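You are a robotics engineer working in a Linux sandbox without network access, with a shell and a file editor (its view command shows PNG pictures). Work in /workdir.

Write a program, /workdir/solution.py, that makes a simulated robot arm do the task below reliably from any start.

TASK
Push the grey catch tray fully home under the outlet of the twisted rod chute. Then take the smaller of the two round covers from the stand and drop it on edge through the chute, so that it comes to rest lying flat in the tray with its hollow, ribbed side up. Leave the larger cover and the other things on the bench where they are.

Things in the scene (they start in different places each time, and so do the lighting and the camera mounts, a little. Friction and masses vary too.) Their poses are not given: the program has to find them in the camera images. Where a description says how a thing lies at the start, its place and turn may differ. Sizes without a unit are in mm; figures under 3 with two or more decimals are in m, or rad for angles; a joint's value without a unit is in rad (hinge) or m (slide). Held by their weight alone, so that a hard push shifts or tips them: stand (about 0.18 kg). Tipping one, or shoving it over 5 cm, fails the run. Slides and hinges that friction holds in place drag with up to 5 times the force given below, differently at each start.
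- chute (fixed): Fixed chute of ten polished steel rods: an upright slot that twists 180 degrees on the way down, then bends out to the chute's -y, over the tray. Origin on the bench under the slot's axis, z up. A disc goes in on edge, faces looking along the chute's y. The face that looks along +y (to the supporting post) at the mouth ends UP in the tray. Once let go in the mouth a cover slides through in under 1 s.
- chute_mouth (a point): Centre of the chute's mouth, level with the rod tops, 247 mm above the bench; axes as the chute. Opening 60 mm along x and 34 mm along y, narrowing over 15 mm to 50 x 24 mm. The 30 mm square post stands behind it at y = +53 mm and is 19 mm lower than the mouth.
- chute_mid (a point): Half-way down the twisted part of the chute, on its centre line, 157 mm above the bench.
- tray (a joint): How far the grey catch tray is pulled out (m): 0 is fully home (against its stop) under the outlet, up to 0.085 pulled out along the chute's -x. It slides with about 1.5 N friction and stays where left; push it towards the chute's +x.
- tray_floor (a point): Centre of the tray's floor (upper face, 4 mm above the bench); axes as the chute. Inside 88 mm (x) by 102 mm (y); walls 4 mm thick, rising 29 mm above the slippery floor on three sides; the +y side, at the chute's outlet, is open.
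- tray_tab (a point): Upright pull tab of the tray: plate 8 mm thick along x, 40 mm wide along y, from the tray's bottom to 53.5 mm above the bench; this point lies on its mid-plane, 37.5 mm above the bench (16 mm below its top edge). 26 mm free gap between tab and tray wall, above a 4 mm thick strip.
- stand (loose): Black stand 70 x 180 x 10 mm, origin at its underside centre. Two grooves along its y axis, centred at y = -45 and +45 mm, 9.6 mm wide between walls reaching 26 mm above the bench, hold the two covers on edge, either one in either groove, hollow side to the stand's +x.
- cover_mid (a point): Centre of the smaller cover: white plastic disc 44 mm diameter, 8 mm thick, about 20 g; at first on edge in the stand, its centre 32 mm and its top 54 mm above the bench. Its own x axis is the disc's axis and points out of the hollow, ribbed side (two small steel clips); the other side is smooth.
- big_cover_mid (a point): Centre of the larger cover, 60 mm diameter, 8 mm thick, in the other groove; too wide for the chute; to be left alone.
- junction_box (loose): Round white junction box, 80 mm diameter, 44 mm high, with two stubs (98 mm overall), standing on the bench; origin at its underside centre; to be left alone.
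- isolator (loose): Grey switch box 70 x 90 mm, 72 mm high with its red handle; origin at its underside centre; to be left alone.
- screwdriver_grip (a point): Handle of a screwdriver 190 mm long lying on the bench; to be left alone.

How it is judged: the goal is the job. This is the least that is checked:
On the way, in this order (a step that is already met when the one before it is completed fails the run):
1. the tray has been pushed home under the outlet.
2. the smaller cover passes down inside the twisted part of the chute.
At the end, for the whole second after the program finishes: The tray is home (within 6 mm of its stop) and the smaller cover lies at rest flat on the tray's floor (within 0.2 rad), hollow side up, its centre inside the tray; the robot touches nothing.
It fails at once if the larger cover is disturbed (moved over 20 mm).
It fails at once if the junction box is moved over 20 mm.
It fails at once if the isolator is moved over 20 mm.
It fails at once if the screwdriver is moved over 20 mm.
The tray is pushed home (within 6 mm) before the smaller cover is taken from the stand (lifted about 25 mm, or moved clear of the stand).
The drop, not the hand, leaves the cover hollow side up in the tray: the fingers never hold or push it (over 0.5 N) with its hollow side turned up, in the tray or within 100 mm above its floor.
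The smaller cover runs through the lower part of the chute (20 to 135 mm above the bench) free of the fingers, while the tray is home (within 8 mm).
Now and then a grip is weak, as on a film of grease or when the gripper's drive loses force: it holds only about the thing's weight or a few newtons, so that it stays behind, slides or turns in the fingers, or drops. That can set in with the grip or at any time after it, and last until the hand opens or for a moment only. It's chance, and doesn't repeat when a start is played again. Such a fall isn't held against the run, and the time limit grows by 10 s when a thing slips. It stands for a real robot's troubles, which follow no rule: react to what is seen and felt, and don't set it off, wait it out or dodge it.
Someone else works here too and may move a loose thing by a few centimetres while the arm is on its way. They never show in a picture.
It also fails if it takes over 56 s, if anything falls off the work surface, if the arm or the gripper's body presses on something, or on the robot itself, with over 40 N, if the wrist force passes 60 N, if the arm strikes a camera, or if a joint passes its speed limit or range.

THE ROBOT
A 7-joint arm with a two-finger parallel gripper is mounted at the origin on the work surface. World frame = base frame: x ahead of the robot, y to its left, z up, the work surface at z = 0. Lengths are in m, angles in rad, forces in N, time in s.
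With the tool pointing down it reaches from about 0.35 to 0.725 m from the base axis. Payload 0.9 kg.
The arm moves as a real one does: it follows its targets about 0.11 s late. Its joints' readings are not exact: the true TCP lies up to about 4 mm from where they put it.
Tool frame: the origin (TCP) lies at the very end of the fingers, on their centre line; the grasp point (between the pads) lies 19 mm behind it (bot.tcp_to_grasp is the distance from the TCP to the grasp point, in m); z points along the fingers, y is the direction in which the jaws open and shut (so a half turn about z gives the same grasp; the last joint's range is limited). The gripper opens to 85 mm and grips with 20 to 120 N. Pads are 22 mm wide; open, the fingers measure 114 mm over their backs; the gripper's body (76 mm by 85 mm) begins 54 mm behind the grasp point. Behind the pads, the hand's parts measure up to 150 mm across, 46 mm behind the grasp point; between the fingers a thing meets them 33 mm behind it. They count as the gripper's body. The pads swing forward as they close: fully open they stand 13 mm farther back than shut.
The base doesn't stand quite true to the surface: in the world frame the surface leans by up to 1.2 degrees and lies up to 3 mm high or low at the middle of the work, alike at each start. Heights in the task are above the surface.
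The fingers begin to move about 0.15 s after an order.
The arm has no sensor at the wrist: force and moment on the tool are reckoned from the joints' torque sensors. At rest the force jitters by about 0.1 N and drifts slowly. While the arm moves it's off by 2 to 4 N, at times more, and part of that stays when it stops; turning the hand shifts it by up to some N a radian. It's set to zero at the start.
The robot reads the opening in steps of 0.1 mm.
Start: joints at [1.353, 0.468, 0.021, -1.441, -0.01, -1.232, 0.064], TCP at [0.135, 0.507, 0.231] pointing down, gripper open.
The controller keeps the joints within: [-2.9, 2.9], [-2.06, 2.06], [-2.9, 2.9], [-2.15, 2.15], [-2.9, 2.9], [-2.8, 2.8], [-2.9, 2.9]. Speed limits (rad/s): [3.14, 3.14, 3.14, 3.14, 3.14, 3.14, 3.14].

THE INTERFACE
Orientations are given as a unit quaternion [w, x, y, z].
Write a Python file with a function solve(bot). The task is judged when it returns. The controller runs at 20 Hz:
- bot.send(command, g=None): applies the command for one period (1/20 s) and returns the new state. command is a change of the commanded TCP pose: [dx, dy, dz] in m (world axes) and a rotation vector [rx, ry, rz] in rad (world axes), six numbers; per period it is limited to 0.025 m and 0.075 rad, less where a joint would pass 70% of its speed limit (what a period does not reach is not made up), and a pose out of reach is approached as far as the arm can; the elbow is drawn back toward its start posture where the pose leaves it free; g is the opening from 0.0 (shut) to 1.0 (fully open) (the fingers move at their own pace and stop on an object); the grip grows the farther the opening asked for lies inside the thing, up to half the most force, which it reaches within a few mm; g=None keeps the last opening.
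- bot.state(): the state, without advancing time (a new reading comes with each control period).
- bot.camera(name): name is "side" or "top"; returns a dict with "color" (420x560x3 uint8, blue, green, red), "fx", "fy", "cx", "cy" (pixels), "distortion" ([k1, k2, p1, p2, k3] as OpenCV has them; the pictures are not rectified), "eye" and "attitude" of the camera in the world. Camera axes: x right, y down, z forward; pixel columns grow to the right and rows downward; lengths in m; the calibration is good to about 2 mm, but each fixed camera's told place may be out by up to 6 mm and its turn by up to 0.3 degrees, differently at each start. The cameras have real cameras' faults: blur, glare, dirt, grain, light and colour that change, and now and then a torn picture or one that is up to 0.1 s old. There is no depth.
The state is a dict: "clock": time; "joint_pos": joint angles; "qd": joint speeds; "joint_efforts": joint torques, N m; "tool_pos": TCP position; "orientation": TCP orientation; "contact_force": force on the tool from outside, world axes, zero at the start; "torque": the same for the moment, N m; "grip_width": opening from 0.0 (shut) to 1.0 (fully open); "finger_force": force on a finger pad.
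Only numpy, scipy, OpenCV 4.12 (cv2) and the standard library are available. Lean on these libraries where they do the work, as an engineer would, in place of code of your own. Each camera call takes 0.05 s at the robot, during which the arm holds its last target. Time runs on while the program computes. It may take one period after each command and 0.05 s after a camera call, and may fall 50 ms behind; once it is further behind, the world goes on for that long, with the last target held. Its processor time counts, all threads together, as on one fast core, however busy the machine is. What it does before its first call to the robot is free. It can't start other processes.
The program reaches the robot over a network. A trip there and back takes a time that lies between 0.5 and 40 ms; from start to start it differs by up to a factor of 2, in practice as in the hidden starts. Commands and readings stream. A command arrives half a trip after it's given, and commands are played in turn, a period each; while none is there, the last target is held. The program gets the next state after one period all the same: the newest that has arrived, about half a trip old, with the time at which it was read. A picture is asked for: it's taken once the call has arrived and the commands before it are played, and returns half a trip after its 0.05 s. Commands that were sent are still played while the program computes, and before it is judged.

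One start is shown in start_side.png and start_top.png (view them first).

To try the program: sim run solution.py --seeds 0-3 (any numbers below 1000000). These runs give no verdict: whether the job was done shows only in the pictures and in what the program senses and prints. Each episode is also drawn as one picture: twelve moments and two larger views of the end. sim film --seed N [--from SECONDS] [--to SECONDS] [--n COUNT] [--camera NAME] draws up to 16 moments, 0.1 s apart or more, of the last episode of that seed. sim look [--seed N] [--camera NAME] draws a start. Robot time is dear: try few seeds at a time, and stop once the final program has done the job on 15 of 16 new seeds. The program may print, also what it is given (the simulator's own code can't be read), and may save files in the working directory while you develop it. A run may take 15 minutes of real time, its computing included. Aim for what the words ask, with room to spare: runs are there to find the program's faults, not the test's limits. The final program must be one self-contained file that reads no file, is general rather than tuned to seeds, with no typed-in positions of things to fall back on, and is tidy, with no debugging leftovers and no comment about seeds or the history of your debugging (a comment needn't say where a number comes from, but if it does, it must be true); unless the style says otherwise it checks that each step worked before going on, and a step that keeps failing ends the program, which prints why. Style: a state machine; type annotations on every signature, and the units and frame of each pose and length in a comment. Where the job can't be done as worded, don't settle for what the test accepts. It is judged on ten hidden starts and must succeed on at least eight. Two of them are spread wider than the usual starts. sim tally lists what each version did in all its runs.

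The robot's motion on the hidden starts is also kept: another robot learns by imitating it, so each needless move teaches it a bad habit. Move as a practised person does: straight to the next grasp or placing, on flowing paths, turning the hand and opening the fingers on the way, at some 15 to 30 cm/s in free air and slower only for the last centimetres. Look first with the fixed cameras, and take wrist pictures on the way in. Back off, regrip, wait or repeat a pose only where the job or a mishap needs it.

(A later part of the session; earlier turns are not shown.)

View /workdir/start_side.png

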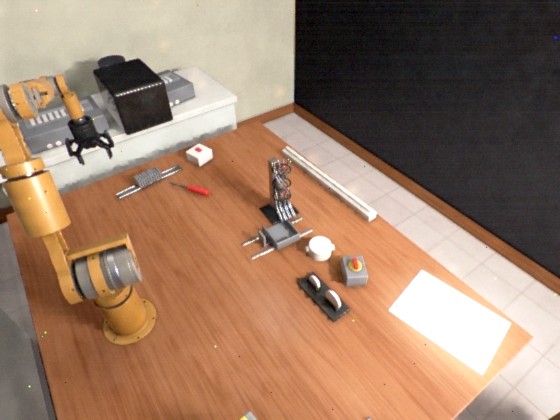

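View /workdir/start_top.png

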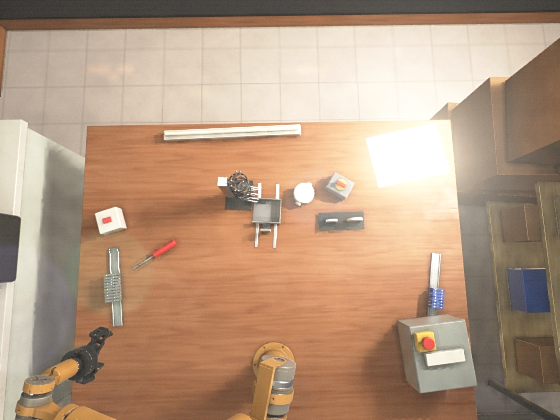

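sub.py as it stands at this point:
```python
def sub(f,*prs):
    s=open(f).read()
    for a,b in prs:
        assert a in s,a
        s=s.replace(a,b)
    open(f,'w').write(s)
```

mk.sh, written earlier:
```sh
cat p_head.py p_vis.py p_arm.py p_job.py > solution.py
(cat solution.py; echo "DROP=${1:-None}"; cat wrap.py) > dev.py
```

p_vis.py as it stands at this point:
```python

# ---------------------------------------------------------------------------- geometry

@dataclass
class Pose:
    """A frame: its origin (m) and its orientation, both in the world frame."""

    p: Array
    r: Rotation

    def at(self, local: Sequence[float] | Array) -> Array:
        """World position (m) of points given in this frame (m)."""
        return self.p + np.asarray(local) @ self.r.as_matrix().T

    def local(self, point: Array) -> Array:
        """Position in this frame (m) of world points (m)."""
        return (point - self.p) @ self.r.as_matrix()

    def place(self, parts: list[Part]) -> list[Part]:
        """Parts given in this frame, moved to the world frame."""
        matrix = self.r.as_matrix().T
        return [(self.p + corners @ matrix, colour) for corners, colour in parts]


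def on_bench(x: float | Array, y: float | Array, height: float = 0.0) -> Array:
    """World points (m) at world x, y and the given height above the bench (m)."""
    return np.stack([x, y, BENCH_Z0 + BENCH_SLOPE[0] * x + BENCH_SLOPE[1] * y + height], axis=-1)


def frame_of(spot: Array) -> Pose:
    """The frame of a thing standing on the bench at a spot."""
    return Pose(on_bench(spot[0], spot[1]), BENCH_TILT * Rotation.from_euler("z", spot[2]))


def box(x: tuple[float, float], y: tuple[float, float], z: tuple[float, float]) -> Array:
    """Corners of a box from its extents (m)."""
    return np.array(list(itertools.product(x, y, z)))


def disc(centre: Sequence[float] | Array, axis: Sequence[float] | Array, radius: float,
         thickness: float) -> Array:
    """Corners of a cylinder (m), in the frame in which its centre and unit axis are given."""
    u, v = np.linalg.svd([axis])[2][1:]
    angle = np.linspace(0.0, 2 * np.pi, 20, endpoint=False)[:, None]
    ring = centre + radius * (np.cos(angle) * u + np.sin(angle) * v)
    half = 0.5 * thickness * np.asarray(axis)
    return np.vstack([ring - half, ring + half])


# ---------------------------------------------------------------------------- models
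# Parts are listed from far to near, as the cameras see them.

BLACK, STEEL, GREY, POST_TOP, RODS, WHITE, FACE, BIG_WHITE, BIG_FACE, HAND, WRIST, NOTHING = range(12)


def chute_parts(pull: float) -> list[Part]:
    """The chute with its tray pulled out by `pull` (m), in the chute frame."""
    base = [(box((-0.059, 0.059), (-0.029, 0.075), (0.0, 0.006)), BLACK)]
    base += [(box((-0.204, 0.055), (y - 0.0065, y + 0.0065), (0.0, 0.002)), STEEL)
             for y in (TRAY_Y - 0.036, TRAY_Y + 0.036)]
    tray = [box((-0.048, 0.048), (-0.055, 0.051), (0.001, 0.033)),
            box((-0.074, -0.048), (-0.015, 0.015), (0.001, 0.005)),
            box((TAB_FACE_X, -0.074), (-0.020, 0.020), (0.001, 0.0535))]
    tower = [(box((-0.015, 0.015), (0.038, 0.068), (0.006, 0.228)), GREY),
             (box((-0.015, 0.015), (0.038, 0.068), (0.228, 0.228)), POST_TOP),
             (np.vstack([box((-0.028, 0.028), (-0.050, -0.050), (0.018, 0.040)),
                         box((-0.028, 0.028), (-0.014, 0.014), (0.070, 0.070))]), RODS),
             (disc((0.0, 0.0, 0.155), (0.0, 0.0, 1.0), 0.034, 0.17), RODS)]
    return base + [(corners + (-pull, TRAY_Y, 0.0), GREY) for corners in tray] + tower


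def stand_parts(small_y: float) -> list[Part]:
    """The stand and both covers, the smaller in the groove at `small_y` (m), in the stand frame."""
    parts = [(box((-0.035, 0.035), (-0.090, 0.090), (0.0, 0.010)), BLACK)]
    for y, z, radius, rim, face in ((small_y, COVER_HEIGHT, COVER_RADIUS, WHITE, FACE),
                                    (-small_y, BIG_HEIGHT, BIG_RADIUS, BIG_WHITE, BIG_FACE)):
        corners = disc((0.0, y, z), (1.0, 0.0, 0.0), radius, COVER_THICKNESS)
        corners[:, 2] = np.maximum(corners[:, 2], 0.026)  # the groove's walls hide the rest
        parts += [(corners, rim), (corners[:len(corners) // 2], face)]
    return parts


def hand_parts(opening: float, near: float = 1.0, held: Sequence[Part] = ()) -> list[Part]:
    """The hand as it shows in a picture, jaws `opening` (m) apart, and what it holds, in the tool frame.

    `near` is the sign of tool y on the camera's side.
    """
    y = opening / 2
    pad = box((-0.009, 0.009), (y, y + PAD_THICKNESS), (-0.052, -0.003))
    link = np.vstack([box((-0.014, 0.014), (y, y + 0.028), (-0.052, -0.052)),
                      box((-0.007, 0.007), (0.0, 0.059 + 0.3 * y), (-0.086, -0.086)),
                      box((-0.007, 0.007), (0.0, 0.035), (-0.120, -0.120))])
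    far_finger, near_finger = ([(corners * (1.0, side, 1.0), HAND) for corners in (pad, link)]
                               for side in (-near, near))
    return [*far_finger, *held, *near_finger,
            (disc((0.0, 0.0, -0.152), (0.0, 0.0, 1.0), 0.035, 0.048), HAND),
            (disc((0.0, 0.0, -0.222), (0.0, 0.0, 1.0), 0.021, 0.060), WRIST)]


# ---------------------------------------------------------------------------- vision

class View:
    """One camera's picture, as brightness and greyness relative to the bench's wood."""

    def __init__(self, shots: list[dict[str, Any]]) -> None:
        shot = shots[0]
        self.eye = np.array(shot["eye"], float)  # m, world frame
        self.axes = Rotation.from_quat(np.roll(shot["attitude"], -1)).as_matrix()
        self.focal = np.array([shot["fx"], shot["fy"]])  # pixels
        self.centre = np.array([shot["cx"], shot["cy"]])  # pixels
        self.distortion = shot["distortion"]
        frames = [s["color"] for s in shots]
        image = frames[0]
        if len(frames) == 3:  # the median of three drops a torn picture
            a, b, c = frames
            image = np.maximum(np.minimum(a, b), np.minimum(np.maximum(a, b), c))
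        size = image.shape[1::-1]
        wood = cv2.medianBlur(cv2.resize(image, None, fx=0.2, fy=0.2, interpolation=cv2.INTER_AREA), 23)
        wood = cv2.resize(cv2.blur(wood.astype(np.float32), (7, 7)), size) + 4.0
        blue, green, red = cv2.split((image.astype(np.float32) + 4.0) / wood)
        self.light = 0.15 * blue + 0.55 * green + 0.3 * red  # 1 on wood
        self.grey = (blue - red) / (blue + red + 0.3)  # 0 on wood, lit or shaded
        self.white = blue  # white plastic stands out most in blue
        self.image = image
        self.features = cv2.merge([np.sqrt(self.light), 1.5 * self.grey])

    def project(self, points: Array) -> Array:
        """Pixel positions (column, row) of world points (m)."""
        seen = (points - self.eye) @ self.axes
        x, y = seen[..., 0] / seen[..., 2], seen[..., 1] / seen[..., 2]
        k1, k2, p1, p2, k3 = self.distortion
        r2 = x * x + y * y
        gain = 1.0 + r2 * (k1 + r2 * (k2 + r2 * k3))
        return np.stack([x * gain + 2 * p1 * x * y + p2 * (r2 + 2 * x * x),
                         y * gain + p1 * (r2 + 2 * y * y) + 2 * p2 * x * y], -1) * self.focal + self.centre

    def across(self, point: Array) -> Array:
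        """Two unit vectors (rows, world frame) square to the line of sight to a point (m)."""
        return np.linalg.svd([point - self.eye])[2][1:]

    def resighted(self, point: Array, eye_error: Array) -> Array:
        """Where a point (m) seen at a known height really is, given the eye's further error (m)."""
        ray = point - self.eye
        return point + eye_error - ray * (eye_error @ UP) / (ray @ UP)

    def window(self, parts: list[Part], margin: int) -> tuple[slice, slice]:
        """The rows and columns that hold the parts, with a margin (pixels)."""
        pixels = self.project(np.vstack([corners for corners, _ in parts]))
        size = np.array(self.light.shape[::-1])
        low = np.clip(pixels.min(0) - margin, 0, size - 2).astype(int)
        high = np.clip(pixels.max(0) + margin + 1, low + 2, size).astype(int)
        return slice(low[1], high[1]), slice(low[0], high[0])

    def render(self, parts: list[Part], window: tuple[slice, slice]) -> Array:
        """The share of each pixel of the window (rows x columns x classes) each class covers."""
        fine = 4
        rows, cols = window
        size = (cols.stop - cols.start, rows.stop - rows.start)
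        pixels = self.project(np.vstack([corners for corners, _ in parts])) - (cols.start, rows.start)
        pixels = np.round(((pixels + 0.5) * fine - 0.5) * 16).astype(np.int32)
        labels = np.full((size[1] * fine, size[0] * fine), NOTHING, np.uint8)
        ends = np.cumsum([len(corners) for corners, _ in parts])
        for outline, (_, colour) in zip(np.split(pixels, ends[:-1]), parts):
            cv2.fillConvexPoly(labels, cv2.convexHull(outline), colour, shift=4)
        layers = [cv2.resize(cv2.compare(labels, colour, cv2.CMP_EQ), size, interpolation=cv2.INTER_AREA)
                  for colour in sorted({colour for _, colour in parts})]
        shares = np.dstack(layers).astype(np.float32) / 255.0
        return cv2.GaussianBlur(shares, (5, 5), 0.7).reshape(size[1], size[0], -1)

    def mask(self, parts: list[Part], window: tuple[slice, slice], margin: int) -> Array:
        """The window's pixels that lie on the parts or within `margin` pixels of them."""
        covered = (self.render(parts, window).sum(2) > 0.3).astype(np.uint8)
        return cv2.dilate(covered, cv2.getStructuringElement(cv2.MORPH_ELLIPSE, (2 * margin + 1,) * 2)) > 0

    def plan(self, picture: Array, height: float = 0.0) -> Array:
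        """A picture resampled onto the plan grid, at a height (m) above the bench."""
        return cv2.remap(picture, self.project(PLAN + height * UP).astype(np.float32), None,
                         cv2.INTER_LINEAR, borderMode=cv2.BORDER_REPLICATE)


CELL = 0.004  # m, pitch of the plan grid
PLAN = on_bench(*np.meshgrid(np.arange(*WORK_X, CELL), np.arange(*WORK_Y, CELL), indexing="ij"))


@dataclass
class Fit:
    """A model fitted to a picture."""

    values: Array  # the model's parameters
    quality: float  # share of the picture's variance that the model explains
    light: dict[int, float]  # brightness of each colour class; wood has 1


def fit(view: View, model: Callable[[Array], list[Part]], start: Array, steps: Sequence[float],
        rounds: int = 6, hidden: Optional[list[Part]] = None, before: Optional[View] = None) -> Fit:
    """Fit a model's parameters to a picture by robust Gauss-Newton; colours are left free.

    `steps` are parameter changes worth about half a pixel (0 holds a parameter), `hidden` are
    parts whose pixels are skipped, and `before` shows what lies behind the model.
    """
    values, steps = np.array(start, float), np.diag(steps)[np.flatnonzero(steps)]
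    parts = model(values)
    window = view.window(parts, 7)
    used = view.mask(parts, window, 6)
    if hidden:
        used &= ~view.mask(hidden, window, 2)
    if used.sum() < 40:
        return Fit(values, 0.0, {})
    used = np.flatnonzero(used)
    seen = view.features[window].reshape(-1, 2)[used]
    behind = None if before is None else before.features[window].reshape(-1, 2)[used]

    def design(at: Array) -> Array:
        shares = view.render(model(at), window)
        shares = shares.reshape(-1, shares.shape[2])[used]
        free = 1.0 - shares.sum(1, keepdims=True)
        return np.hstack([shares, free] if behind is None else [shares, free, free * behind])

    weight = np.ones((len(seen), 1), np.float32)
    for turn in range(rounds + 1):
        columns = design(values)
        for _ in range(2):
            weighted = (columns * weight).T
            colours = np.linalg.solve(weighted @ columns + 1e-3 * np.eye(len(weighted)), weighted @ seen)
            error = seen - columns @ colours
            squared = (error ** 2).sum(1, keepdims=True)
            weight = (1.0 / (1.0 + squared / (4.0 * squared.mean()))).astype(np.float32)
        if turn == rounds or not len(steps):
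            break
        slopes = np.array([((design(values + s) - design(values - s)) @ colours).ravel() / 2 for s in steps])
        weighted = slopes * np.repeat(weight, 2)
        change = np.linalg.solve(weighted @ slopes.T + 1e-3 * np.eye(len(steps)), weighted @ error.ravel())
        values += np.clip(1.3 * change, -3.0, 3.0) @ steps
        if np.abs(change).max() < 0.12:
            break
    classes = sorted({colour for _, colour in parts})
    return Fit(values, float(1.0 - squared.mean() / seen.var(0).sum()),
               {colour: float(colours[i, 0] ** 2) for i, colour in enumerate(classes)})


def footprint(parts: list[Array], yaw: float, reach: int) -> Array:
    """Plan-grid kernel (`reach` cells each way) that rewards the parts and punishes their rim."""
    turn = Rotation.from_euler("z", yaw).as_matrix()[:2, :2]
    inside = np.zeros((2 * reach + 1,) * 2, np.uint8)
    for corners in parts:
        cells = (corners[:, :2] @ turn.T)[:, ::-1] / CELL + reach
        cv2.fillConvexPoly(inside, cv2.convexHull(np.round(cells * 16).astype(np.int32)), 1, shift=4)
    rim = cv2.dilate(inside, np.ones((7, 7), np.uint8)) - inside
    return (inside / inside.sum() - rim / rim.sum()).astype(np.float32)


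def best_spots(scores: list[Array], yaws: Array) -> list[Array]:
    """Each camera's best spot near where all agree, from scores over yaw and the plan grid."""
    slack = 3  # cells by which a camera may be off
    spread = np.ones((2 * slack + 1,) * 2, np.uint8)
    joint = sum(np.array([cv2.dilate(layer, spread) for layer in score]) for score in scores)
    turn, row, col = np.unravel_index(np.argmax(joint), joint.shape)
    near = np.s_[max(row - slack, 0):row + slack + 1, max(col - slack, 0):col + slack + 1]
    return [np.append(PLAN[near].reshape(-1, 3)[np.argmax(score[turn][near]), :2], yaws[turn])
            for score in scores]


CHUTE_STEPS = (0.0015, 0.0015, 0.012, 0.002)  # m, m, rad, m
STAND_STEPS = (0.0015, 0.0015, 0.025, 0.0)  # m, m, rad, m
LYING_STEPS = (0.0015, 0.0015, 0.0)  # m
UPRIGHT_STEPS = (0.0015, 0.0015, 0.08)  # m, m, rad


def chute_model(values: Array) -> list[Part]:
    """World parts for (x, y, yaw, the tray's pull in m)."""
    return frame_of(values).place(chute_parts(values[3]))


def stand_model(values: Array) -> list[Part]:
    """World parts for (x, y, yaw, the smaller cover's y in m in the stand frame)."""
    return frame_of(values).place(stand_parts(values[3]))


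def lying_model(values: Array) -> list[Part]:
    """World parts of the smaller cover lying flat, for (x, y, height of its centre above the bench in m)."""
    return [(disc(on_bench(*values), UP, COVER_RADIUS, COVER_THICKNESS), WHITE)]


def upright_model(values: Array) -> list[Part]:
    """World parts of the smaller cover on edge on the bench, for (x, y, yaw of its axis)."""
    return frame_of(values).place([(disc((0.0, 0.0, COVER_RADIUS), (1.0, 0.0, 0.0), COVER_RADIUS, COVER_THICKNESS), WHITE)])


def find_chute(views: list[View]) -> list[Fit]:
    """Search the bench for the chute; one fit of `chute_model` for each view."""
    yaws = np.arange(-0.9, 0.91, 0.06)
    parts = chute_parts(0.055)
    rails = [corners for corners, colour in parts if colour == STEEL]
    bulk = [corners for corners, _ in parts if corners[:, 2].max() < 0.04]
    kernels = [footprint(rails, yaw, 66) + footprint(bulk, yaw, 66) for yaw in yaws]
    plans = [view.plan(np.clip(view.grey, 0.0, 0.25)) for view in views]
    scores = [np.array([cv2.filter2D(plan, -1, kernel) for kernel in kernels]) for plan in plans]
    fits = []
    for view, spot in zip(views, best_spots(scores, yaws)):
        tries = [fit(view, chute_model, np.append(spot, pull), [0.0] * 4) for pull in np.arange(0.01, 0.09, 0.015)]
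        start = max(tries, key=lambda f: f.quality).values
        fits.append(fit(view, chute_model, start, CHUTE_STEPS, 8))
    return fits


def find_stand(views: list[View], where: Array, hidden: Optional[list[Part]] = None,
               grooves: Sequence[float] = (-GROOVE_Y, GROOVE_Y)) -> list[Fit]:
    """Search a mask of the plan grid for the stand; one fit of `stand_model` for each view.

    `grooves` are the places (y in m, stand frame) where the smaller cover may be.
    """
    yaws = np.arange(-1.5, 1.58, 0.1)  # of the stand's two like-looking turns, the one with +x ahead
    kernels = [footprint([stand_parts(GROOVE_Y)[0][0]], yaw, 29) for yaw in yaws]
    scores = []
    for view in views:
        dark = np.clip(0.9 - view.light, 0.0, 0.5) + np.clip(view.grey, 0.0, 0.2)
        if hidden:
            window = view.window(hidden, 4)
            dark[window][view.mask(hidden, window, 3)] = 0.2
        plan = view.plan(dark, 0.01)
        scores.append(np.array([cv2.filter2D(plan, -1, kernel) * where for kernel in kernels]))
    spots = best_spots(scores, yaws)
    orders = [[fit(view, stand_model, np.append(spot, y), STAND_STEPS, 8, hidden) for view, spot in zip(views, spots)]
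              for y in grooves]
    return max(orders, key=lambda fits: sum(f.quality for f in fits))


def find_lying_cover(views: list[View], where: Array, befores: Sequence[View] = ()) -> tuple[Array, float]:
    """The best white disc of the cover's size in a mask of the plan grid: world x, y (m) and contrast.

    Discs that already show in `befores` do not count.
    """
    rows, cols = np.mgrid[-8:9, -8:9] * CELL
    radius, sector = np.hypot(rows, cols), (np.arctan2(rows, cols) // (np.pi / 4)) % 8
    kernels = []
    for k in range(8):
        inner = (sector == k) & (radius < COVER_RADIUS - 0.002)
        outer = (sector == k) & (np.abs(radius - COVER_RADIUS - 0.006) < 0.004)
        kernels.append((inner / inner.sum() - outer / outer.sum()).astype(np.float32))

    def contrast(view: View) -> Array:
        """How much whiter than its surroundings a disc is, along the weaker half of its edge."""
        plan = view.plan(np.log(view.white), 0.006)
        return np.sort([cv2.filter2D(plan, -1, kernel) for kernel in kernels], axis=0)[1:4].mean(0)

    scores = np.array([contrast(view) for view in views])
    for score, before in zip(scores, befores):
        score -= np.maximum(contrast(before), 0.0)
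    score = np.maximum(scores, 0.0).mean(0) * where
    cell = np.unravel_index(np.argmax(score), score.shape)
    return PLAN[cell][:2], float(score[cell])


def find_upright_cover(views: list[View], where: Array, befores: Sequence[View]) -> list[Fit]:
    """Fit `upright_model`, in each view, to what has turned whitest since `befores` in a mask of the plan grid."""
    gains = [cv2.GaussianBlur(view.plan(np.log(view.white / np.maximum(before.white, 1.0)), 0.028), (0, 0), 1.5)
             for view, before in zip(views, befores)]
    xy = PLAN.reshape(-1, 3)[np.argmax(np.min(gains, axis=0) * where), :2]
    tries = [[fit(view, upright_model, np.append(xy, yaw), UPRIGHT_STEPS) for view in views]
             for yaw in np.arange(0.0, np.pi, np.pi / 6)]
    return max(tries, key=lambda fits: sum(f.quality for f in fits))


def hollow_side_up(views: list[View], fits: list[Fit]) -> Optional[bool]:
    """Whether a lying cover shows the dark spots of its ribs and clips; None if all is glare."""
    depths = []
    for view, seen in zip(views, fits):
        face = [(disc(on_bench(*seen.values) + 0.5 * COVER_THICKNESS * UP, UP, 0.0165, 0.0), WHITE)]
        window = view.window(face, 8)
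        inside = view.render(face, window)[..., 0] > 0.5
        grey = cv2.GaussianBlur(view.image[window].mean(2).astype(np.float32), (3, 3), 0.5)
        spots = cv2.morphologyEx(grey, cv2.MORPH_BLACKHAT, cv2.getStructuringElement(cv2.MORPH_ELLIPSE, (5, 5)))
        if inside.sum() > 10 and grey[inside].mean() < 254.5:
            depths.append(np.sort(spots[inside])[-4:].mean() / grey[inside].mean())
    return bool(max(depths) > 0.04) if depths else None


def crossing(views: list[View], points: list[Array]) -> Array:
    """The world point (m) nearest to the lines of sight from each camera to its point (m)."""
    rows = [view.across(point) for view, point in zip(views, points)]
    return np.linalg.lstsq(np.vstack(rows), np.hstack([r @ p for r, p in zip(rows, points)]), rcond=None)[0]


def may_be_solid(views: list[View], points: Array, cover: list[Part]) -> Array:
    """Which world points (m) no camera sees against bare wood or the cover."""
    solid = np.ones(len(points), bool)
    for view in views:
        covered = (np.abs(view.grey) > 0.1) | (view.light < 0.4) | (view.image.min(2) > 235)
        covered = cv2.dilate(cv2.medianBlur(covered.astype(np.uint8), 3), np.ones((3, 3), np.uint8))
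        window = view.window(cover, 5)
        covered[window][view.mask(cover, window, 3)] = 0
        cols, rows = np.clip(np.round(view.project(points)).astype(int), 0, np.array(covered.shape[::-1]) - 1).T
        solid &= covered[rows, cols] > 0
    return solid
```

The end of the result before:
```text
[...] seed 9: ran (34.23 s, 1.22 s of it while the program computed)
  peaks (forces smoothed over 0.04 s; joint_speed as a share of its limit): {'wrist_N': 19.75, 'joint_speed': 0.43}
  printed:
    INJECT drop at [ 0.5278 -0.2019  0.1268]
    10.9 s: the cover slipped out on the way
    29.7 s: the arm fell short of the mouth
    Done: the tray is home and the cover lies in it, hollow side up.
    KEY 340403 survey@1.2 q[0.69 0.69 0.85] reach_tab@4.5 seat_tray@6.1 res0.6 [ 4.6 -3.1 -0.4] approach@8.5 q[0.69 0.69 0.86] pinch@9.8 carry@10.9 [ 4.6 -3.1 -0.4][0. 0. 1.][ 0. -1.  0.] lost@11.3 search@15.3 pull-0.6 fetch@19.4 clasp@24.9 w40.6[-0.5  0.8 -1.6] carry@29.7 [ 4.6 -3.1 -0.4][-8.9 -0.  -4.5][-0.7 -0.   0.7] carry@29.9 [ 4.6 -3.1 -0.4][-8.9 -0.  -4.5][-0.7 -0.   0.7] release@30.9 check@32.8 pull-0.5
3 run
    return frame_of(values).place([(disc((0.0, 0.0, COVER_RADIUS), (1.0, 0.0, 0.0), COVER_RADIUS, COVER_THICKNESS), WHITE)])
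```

```bash
cd /workdir; sim film --seed 5 --from 15 --to 15.2 --n 1 --camera top; python3 -c "
import cv2,glob,os
f=sorted(glob.glob('pics/part*'),key=os.path.getmtime)[-1];a=cv2.imread(f);print(a.shape);h,w=a.shape[:2]
cv2.imwrite('z.png',a)"; python3 - <<'E'
from sub import sub
sub('p_vis.py',("    return frame_of(values).place([(disc((0.0, 0.0, COVER_RADIUS), (1.0, 0.0, 0.0), COVER_RADIUS, COVER_THICKNESS), WHITE)])","    corners = disc((0.0, 0.0, COVER_RADIUS), (1.0, 0.0, 0.0), COVER_RADIUS, COVER_THICKNESS)\n    return frame_of(values).place([(corners, WHITE)])"))
E
sh mk.sh; cat p_job.py
```

View /workdir/z.png

```text
picture: /workdir/pics/part_2_5.png
(450, 1200, 3)


# ---------------------------------------------------------------------------- the job

PUSH_HEIGHT = 0.032  # m, TCP above the bench while it pushes the tab
PUSH_X = TAB_FACE_X - PAD_HALF_WIDTH  # m, chute frame: the TCP with the tray at its stop
PINCH_HEIGHT = 0.033  # m, TCP above the bench when it takes the cover from the stand
LOOSE_PINCH_HEIGHT = 0.0355  # m, the same for a cover on edge on the bench: above the tray's walls
FACE_OPENING, RIM_OPENING = 0.040, 0.060  # m, jaws before a grip on the cover's faces or on its rim
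RIM_TILT = np.pi / 4  # rad; tilting as far the other way then stands a lying cover on edge
HOVER = 0.036  # m, the TCP above its release point when the last picture is taken
POOR_FIT = 0.35  # fits of less quality are not believed
FAINT_COVER = 0.17  # discs of less contrast are not taken for the cover


class Step(Enum):
    """The states of the job."""

    SURVEY = auto()
    REACH_TAB = auto()
    SEAT_TRAY = auto()
    APPROACH = auto()
    PINCH = auto()
    CARRY = auto()
    RELEASE = auto()
    CHECK = auto()
    LOST = auto()
    SEARCH = auto()
    FETCH = auto()
    CLASP = auto()
    DONE = auto()


MOST_VISITS = 5


class GiveUp(Exception):
    """The job cannot be finished; the text says why."""


@dataclass
class Grip:
    """How the cover sits in the hand."""

    centre: Array  # m, tool frame
    hollow: Array  # unit vector out of the hollow side, tool frame
    leading: Array  # unit vector to the edge that enters the chute first, tool frame
    width: float  # m between the pads

    @property
    def on_faces(self) -> bool:
        """True for a grip on the cover's faces, False for one across its rim."""
        return self.width < COVER_RADIUS


def face_grip(beyond: float) -> Grip:
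    """A pinch from above on a cover on edge, its centre `beyond` (m) past the TCP."""
    return Grip(np.array([0.0, 0.0, beyond]), np.array([0.0, -1.0, 0.0]), np.array([0.0, 0.0, 1.0]), COVER_THICKNESS)


@dataclass
class Pick:
    """A planned grip."""

    pose: Pose  # of the TCP
    grip: Grip
    opening: float  # m, jaws on the way in
    speed: float  # m/s over the last centimetres
    retry: Step  # where to go on if it fails


def pad_setback(opening: float) -> float:
    """About how far (m) the pads stand behind the TCP at an opening (m)."""
    return 0.013 * (opening / MAX_OPENING) ** 2.6


def belief(fits: Sequence[Fit], trust: Sequence[float]) -> Array:
    """Weights that sum to 1 for the cameras' fits, by their quality and the trust put in each."""
    weights = np.clip([f.quality - POOR_FIT for f in fits], 1e-3, 0.15) * trust
    return weights / weights.sum()


class Job:
    """The state machine: each step acts, checks what it did and names the next step."""

    first: list[View]  # the survey's top and side views
    chute_fits: list[Fit]  # in those views
    stand: Fit  # as the side camera last saw it, with its told position
    grip: Grip  # as the cover was last held
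    pull: float  # m by which the tray was last seen pulled out
    pick: Pick

    def __init__(self, bot: Any) -> None:
        self.bot = bot
        self.arm = Arm(bot)
        self.lookout = self.arm.pose  # here the arm hides nothing from either camera
        self.eye_error = np.zeros(3)  # m, world frame: the side camera's true less its told position
        self.side_trust = 1.0  # weight of the side camera against the top one
        self.stop: Optional[Array] = None  # m, world frame: the TCP when the tray met its stop
        self.facing = np.array([1.0, 0.0, 0.0])  # world frame: out of the hollow side when last held
        self.let_go_in_mouth = False
        self.trouble = ""

    def run(self) -> None:
        """Run the steps until the job is done or one of them keeps failing."""
        step, visits = Step.SURVEY, dict.fromkeys(Step, 0)
        try:
            while step is not Step.DONE:
                visits[step] += 1
                if visits[step] > MOST_VISITS:
                    raise GiveUp(f"{step.name} keeps failing: {self.trouble}")
                step = getattr(self, step.name.lower())()
        except GiveUp as reason:
            print(f"Stopped: {reason}")

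    def after(self, trouble: str, step: Step) -> Step:
        """Report a mishap and name the step that deals with it."""
        self.trouble = trouble
        print(f"{self.arm.state['clock']:.1f} s: {trouble}")
        return step

    # ------------------------------------------------------------------------ what is where

    def look(self, name: str, count: int = 1) -> View:
        """Take pictures with one camera."""
        view = View([self.bot.camera(name) for _ in range(count)])
        self.arm.state = self.bot.state()
        return view

    def side_point(self, point: Array) -> Array:
        """A point (m) found by the side camera at a known height, less that camera's error."""
        return self.first[1].resighted(point, self.eye_error)

    def chute_at(self, height: float = 0.0) -> Pose:
        """The chute frame raised by `height` (m), from both cameras and the tray's stop."""
        top, side = (frame_of(f.values).at((0.0, 0.0, height)) for f in self.chute_fits)
        yaw = belief(self.chute_fits, (3.0, 1.0)) @ [f.values[2] for f in self.chute_fits]
        frame = Pose(belief(self.chute_fits, (1.0, self.side_trust)) @ [top, self.side_point(side)],
                     frame_of(np.array([0.0, 0.0, yaw])).r)
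        if self.stop is not None:
            frame.p = frame.at((frame.local(self.stop)[0] - PUSH_X, 0.0, 0.0))
        return frame

    def in_tray(self, points: Array, margin: float = 0.0) -> Array:
        """Which world points (m) lie over the inside of the tray at home, `margin` (m) from its walls."""
        offset = self.chute_at().local(points)[..., :2] - (0.0, TRAY_Y)
        return np.all(np.abs(offset) < np.array(TRAY_HALF) - margin, axis=-1)

    def sight_hand(self, view: View, cover: Optional[Array] = None) -> Optional[Array]:
        """Learn the side camera's error from the resting hand.

        Given about where a pinched cover's centre is (m, tool frame), returns where it is seen.
        """
        tcp = self.arm.pose
        across, near = view.across(tcp.p), np.sign(tcp.local(view.eye)[1])

        def model(values: Array) -> list[Part]:
            held = [] if cover is None else [
                (disc((values[2], 0.0, values[3]), (0.0, 1.0, 0.0), COVER_RADIUS, COVER_THICKNESS), WHITE)]
            return Pose(tcp.p + values[:2] @ across, tcp.r).place(hand_parts(COVER_THICKNESS * len(held), near, held))

        start = np.append(-across @ self.eye_error, [] if cover is None else cover[::2])
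        beyond = tcp.place([(disc((0.0, 0.0, -0.27), (0.0, 0.0, 1.0), 0.025, 0.04), WRIST)])  # the arm goes on here
        seen = fit(view, model, start, [0.0015] * len(start), 8, beyond, self.first[1])
        if seen.quality < POOR_FIT or np.linalg.norm(seen.values[:2]) > 0.018:
            return None
        self.eye_error, self.side_trust = -seen.values[:2] @ across, 8.0
        if cover is None or seen.light[WHITE] < 2.0 * seen.light[HAND] or np.abs(seen.values[2:]).max() > 0.024:
            return None
        return np.array([seen.values[2], 0.0, seen.values[3]])

    def sight_tray(self, views: list[View]) -> bool:
        """Measure the tray's pull in a top and a side view; True if it is home."""
        hand = self.arm.pose.place(hand_parts(self.arm.opening))
        fits = [fit(view, chute_model, np.append(known.values[:3], 0.0), (0.0, 0.0, 0.0, 0.003), 6, hand)
                for view, known in zip(views, self.chute_fits)]
        self.pull = belief(fits, (1.0, 1.0)) @ [f.values[3] for f in fits]
        return self.pull < 0.005

    def sight_stand(self, view: View) -> bool:
        """Follow the stand, which may have been moved; True if the smaller cover stands in it."""
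        hand = self.arm.pose.place(hand_parts(self.arm.opening))
        last = self.stand
        seen = fit(view, stand_model, last.values, STAND_STEPS, 4, hand)
        if seen.quality < 0.75 * last.quality or np.linalg.norm(seen.values[:2] - last.values[:2]) > 0.004:
            nearby = np.linalg.norm(PLAN[..., :2] - last.values[:2], axis=2) < 0.09
            found = find_stand([view], nearby, hand, (last.values[3],))[0]
            seen = max(seen, found, key=lambda f: f.quality)
        if seen.quality < POOR_FIT:
            return False
        self.stand = seen
        return max(seen.light[WHITE], seen.light[FACE]) > 0.5 * max(seen.light[BIG_WHITE], seen.light[BIG_FACE])

    def pinch_pose(self) -> Pose:
        """The TCP pose that pinches the cover in the stand, with tool y along the stand's -x."""
        spot = self.stand.values
        return Pose(self.side_point(frame_of(spot).at((0.0, spot[3], PINCH_HEIGHT))),
                    pointing_down(spot[2] - np.pi / 2))

    def release_pose(self, grip: Grip) -> Pose:
        """The TCP pose with the cover on edge in the mouth, hollow side to the post, fingers clear."""
        mouth = self.chute_at(MOUTH_HEIGHT)
        to_post = mouth.r.apply([0.0, 1.0, 0.0])
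        turn = Rotation.align_vectors([to_post, -UP], [grip.hollow, grip.leading])[0]
        turn = within_reach(Pose(mouth.p + (HOVER + 0.025) * UP, turn), to_post).r
        span = 0.5 * grip.width + PAD_THICKNESS + 0.005
        tips = box((-PAD_HALF_WIDTH, PAD_HALF_WIDTH), (-span, span), (0.0, 0.0))
        height = max(0.005 - (turn.apply(tips - grip.centre) @ UP).min(), 0.003)
        return Pose(mouth.p + height * UP - turn.apply(grip.centre), turn)

    def plan_upright_pinch(self, fits: list[Fit]) -> Pick:
        """Pinch a cover that landed on edge, taking it to face about the way it did when it fell."""
        xy = belief(fits, (1.0, 1.0)) @ [f.values[:2] for f in fits]
        yaw = fits[0].values[2]
        if self.facing[:2] @ [np.cos(yaw), np.sin(yaw)] < 0.0:
            yaw += np.pi
        return Pick(Pose(on_bench(*xy, LOOSE_PINCH_HEIGHT), pointing_down(yaw - np.pi / 2)),
                    face_grip(LOOSE_PINCH_HEIGHT - COVER_RADIUS), 0.7 * FACE_OPENING, CREEP, Step.SEARCH)

    def plan_clasp(self, views: list[View], cover: Array, hollow_up: bool) -> Pick:
        """Choose the freest easy way to grip a lying cover (its centre, m) across the rim."""
        width = 2 * COVER_RADIUS
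        half = RIM_OPENING / 2 + PAD_THICKNESS + 0.002
        xs, ys, zs = (np.linspace(-1.0, 1.0, n) for n in (3, 9, 5))
        hand = np.array([(0.012 * x, side * half, -0.025 + 0.025 * z) for x in xs for z in zs for side in (-1, 1)]
                        + [(0.018 * x, 0.075 * y, -0.080 + 0.020 * z) for x in xs for y in ys for z in zs[::2]]
                        + [(0.042 * x, 0.042 * y, -0.100 + 0.027 * z) for x in xs for y in ys[::2] for z in zs[::2]]
                        + [(0.05 * x, 0.05 * y, -0.26 + 0.1 * z) for x in xs for y in xs for z in zs])
        options = []
        for flip, yaw in itertools.product((0.0, np.pi), np.arange(-np.pi, np.pi, np.pi / 12)):
            level = pointing_down(yaw)
            tilted = level * Rotation.from_euler("y", RIM_TILT)
            corner = tilted.apply([-PAD_HALF_WIDTH, 0.0, -pad_setback(width)])
            pose = Pose(cover - 0.003 * UP - corner, tilted * Rotation.from_euler("z", flip))
            options.append((pose, Grip(pose.local(cover), pose.r.inv().apply(UP if hollow_up else -UP),
                                       pose.r.inv().apply(level.apply([1.0, 0.0, 0.0])), width)))

        points = np.vstack([pose.at(hand) for pose, _ in options])
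        local = self.chute_at().local(points)
        solid = may_be_solid(views, points, [(disc(cover, UP, COVER_RADIUS, COVER_THICKNESS), WHITE)])
        solid &= (local[:, 2] < 0.08) & ~self.in_tray(points, 0.002)
        solid &= ~(self.in_tray(points, -0.012) & (local[:, 2] > 0.038))
        solid |= (np.abs(local[:, 0]) < 0.05) & (np.abs(local[:, 1] - 0.012) < 0.068) & (local[:, 2] < 0.27)
        blocked = solid.reshape(len(options), -1).sum(1)
        beside = np.concatenate([np.roll(b, 1) + np.roll(b, -1) for b in np.split(blocked, 2)])
        effort = np.array([(pose.r * self.lookout.r.inv()).magnitude() for pose, _ in options])
        awkward = np.array([strain(self.lookout, pose) + strain(pose, self.release_pose(grip))
                            for pose, grip in options])
        best = int(np.argmin(blocked + 0.2 * beside + 0.5 * effort + 30.0 * awkward))
        return Pick(*options[best], RIM_OPENING, CREEP if blocked[best] else GENTLE, Step.SEARCH)

    # ------------------------------------------------------------------------ steps

    def survey(self) -> Step:
        """Find the chute, the tray and the stand with both cameras."""
        self.first = [self.look("top", 3), self.look("side", 3)]
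        self.chute_fits = find_chute(self.first)
        if max(f.quality for f in self.chute_fits) < POOR_FIT:
            return self.after("the chute is not seen", Step.SURVEY)
        self.pull = belief(self.chute_fits, (1.0, 1.0)) @ [f.values[3] for f in self.chute_fits]
        self.stand = find_stand(self.first, np.linalg.norm(PLAN - self.chute_at().p, axis=2) > 0.17)[1]
        if self.stand.quality < POOR_FIT:
            return self.after("the stand is not seen", Step.SURVEY)
        return Step.REACH_TAB

    def reach_tab(self) -> Step:
        """Come down behind the tab with the fingers shut and push the tray nearly home."""
        chute = self.chute_at()
        touch = PUSH_X - self.pull
        inward = chute.r.apply([1.0, 0.0, 0.0])
        legs = [(chute.at((touch - 0.042, TRAY_Y, 0.075)), FAST),
                (chute.at((touch - 0.027, TRAY_Y, PUSH_HEIGHT)), 0.15),
                (chute.at((PUSH_X - 0.013, TRAY_Y, PUSH_HEIGHT)), GENTLE)]
        if self.arm.move(legs, chute.r * Rotation.from_euler("x", np.pi), (0, 1), 0.0, self.arm.pressing(inward, 22.0)):
            self.arm.yield_to(inward, 0.004)
            self.arm.hold(0.3)
        return Step.SEAT_TRAY

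    def seat_tray(self) -> Step:
        """Feel for the tray's stop, and check that it is where the side camera puts it."""
        arm, last_stop = self.arm, self.stop
        self.stop = None
        chute = self.chute_at()
        inward = chute.r.apply([1.0, 0.0, 0.0])
        felt = arm.move([(chute.at((PUSH_X + 0.014, TRAY_Y, PUSH_HEIGHT)), CREEP)], until=arm.pressing(inward, 10.0))
        stop = arm.pose.p
        arm.yield_to(inward, 0.003)
        arm.hold(0.1)
        view = self.look("side")
        self.sight_hand(view)
        short = PUSH_X - self.chute_at().local(stop)[0]
        if not felt:
            return self.after("the tray's stop was not felt", Step.SEAT_TRAY)
        self.stop = stop
        same_again = last_stop is not None and np.linalg.norm(stop - last_stop) < 0.0015
        if short > (0.010 if same_again else 0.004):
            return self.after(f"the tray stopped {short * 1000:.0f} mm short of home", Step.SEAT_TRAY)
        if not self.sight_stand(view):
            return self.after("the smaller cover is not seen in the stand", Step.SEARCH)
        return Step.APPROACH

    def approach(self) -> Step:
        """Go to just above the cover in the stand and see that it is still there."""
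        arm, pinch = self.arm, self.pinch_pose()
        here, over = arm.target.p, pinch.p + 0.09 * UP
        legs, turn_from = [(over, FAST), (pinch.p + 0.05 * UP, 0.15)], 0
        if np.linalg.norm((pinch.p - here)[:2]) < 0.1:
            legs = legs[1:]
        elif here[2] < 0.08:  # from behind the tab
            legs, turn_from = [(here + self.chute_at().r.apply([-0.012, 0.0, 0.085]), FAST)] + legs, 1
        elif np.linalg.norm(here - self.lookout.p) < 0.02:
            legs = [(round_the_base(here, over), FAST)] + legs
        arm.move(legs, pinch.r, (turn_from, max(len(legs) - 1, 1)), FACE_OPENING)
        if not self.sight_stand(self.look("side")):
            return self.after("the smaller cover is not seen in the stand", Step.SEARCH)
        self.pick = Pick(self.pinch_pose(), face_grip(PINCH_HEIGHT - COVER_HEIGHT), FACE_OPENING, GENTLE, Step.APPROACH)
        if np.linalg.norm(self.pick.pose.p - pinch.p) > 0.008:
            return self.after("the stand has been moved", Step.APPROACH)
        return Step.PINCH

    def pinch(self) -> Step:
        """Pinch the cover's faces from above."""
        arm, pick = self.arm, self.pick
        legs = [(pick.pose.p + 0.026 * UP, 0.12), (pick.pose.p, pick.speed)]
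        if arm.move(legs, pick.pose.r, until=arm.pressing(-UP, 10.0)):
            arm.yield_to(-UP, 0.005)
            return self.after("the fingers met something on the way down", pick.retry)
        return self.close()

    def close(self) -> Step:
        """Close the jaws as planned; open them again if the grip is not sound."""
        if not self.arm.grip(self.pick.grip.width):
            self.arm.hold(0.4, self.pick.opening)
            return self.after("no firm grip on the cover", self.pick.retry)
        self.grip = self.pick.grip
        return Step.CARRY

    def slipped(self) -> bool:
        """Whether the jaws have closed past the cover."""
        return self.arm.opening < 0.8 * self.grip.width - 0.003

    def carry(self) -> Step:
        """Bring the cover above the mouth, coming in from the robot's side, and see how it hangs."""
        arm, mouth, release = self.arm, self.chute_at(MOUTH_HEIGHT), self.release_pose(self.grip)
        self.let_go_in_mouth = False
        here, hover = arm.target.p, release.p + HOVER * UP
        distance = np.linalg.norm((hover - here)[:2])
        if distance < 0.03 and here[2] > mouth.p[2]:
            legs, turning = [(hover, GENTLE)], (0, 1)
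        else:
            lift = 0.08 if self.grip.on_faces else 0.14 if distance > 0.25 else hover[2] + 0.03 - here[2]
            way_in = hover + mouth.r.apply([-0.09, -0.07, 0.025])
            legs, turning = [(here + lift * UP, 0.2), (way_in, FAST), (hover, 0.2)], (1, 3)
        slipped = arm.move(legs, release.r, turning, until=self.slipped)
        self.facing = arm.pose.r.apply(self.grip.hollow)
        if slipped:
            self.let_go_in_mouth = np.linalg.norm(mouth.local(arm.pose.p)[:2]) < 0.015
            return self.after("the cover slipped out on the way", Step.CHECK if self.let_go_in_mouth else Step.LOST)
        if not arm.settle():
            return self.after("the arm fell short of the mouth", Step.CARRY)
        if self.grip.on_faces and not self.slipped():
            seen = self.sight_hand(self.look("side"), self.grip.centre)
            if seen is not None:
                shift = seen - self.grip.centre
                self.grip.centre += shift - np.clip(shift, -0.002, 0.002)  # shading accounts for 2 mm
        return Step.RELEASE

    def release(self) -> Step:
        """Lower the cover into the mouth and let go."""
        arm, release = self.arm, self.release_pose(self.grip)
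        self.let_go_in_mouth = True
        if self.slipped():
            return self.after("the cover slipped out over the mouth", Step.CHECK)
        legs = [(release.p + 0.6 * HOVER * UP, GENTLE), (release.p, 0.06)]
        if arm.move(legs, release.r, until=arm.pressing(-UP, 9.0)):
            arm.yield_to(-UP, 0.005)
            return self.after("the cover met the rods", Step.CARRY)
        arm.settle()
        arm.hold(0.35, self.grip.width + 0.02)
        return Step.CHECK

    def check(self) -> Step:
        """Draw back from the mouth and look for the cover in the tray."""
        arm = self.arm
        chute = self.chute_at()
        if self.grip.on_faces:
            arm.move([(arm.target.p + chute.r.apply([-0.04, 0.02, 0.04]), 0.15)])
        else:  # the tilted hand would hide the tray
            upright = Rotation.align_vectors([-UP], [arm.target.r.apply([0.0, 0.0, 1.0])])[0] * arm.target.r
            arm.move([(arm.target.p + 0.04 * UP, 0.15), (chute.at((-0.09, 0.08, MOUTH_HEIGHT + 0.06)), FAST)], upright)
        for _ in range(2):
            arm.hold(0.5)
            views = [self.look("top"), self.look("side")]
            xy, contrast = find_lying_cover(views, self.in_tray(PLAN, 0.008))
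            if contrast > FAINT_COVER:
                fits = [fit(view, lying_model, np.append(xy, 2 * TRAY_FLOOR), LYING_STEPS) for view in views]
                if hollow_side_up(views, fits) and self.sight_tray(views):
                    print("Done: the tray is home and the cover lies in it, hollow side up.")
                    return Step.DONE
        return self.after("the cover is not seen hollow side up in the tray at home", Step.SEARCH)

    def lost(self) -> Step:
        """See whether a lost cover stayed in the stand."""
        self.arm.hold(0.3, FACE_OPENING)
        return Step.APPROACH if self.sight_stand(self.look("side")) else Step.SEARCH

    def search(self) -> Step:
        """Clear the cameras' view, check the tray, find the cover and plan how to take it."""
        arm, here = self.arm, self.arm.target.p
        if np.linalg.norm(here - self.lookout.p) > 0.02:
            rise = [(here + (0.16 - here[2]) * UP, 0.2)] if here[2] < 0.11 else []
            legs = rise + [(round_the_base(here, self.lookout.p), FAST), (self.lookout.p, FAST)]
            arm.move(legs, self.lookout.r, (len(rise), len(legs)), RIM_OPENING)
        arm.settle()
        views = [self.look("top", 3), self.look("side", 3)]
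        if not self.sight_tray(views):
            return self.after("the tray is no longer home", Step.REACH_TAB)
        if self.sight_stand(views[1]):
            return Step.APPROACH

        chute = self.chute_at()
        views[0].eye += chute.p - frame_of(self.chute_fits[0].values).p
        views[1].eye += self.eye_error
        x, y, _ = np.moveaxis(chute.local(PLAN) - (0.0, TRAY_Y, 0.0), -1, 0)
        bench = ~self.in_tray(PLAN, -0.012) & ~((np.abs(x + 0.07) < 0.025) & (np.abs(y) < 0.03))  # nor on the tab
        bench &= np.linalg.norm(PLAN, axis=2) > 0.25
        xy, contrast = max(find_lying_cover(views, self.in_tray(PLAN, 0.008)),
                           find_lying_cover(views, bench, self.first), key=lambda found: found[1])
        in_tray = bool(self.in_tray(on_bench(*xy)))
        height = 0.5 * COVER_THICKNESS + TRAY_FLOOR * in_tray
        fits = [fit(view, lying_model, np.append(xy, height), LYING_STEPS, 10) for view in views]
        if contrast < FAINT_COVER or not in_tray:
            upright = find_upright_cover(views, bench, self.first)
            as_lying = np.mean([f.quality for f in fits]) * (contrast >= FAINT_COVER)
            as_upright = np.mean([f.quality for f in upright]) * all(f.light.get(WHITE, 0.0) > 1.0 for f in upright)
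            if max(as_lying, as_upright) < 0.7 * POOR_FIT:  # clutter round so small a thing lowers the quality
                return self.after("the cover is not seen in the stand, in the tray or on the bench", Step.SEARCH)
            if as_upright > as_lying:
                self.pick = self.plan_upright_pinch(upright)
                return Step.FETCH

        hollow_up = hollow_side_up(views, fits)
        if in_tray and hollow_up is not False:
            if not self.let_go_in_mouth:
                raise GiveUp("the cover fell into the tray past the chute, and may not be handled there hollow side up")
            print("Done: the tray is home and the cover lies in it"
                  + (", hollow side up." if hollow_up else "; glare hides which side is up."))
            return Step.DONE
        points = [on_bench(*f.values) for f in fits]
        cover, raised = belief(fits, (8.0 if in_tray else 1.0, 1.0)) @ points, crossing(views, points)
        if not in_tray and min(f.quality for f in fits) > POOR_FIT and (raised - cover) @ UP > 0.009:
            cover = raised
        self.pick = self.plan_clasp(views, cover, bool(hollow_up))
        return Step.FETCH

    def fetch(self) -> Step:
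        """Go from the lookout to above a loose cover."""
        arm, pose = self.arm, self.pick.pose
        lift = 0.30 if np.linalg.norm((pose.p - self.chute_at().p)[:2]) < 0.25 else 0.16
        above = (pose.p + 0.075 * UP, FAST)
        legs = [(round_the_base(arm.target.p, pose.p), FAST), (pose.p + lift * UP, FAST), above]
        arm.move(legs, pose.r, (0, 2), self.pick.opening)
        if not arm.settle():
            arm.move([above], pose.r)
            if not arm.settle():
                return self.after("the loose cover is out of reach", Step.SEARCH)
        return Step.PINCH if self.pick.grip.on_faces else Step.CLASP

    def clasp(self) -> Step:
        """Grip a lying cover across its rim, finding its height by touch."""
        arm, pick = self.arm, self.pick
        legs = [(pick.pose.p + 0.05 * UP, GENTLE), (pick.pose.p + 0.010 * UP, pick.speed)]
        if arm.move(legs, until=arm.pressing(-UP, 10.0)):
            arm.yield_to(-UP, 0.01)
            return self.after("the hand met something beside the cover", pick.retry)
        arm.move([(pick.pose.p - 0.012 * UP, 0.7 * CREEP)], until=arm.pressing(-UP, 4.0))
        drop = (pad_setback(pick.opening) - pad_setback(pick.grip.width)) * np.cos(RIM_TILT)  # m, as the pads close
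        arm.yield_to(-UP, drop + 0.001)
        return self.close()


def solve(bot: Any) -> None:
    """Do the job with the robot `bot`."""
    Job(bot).run()
```

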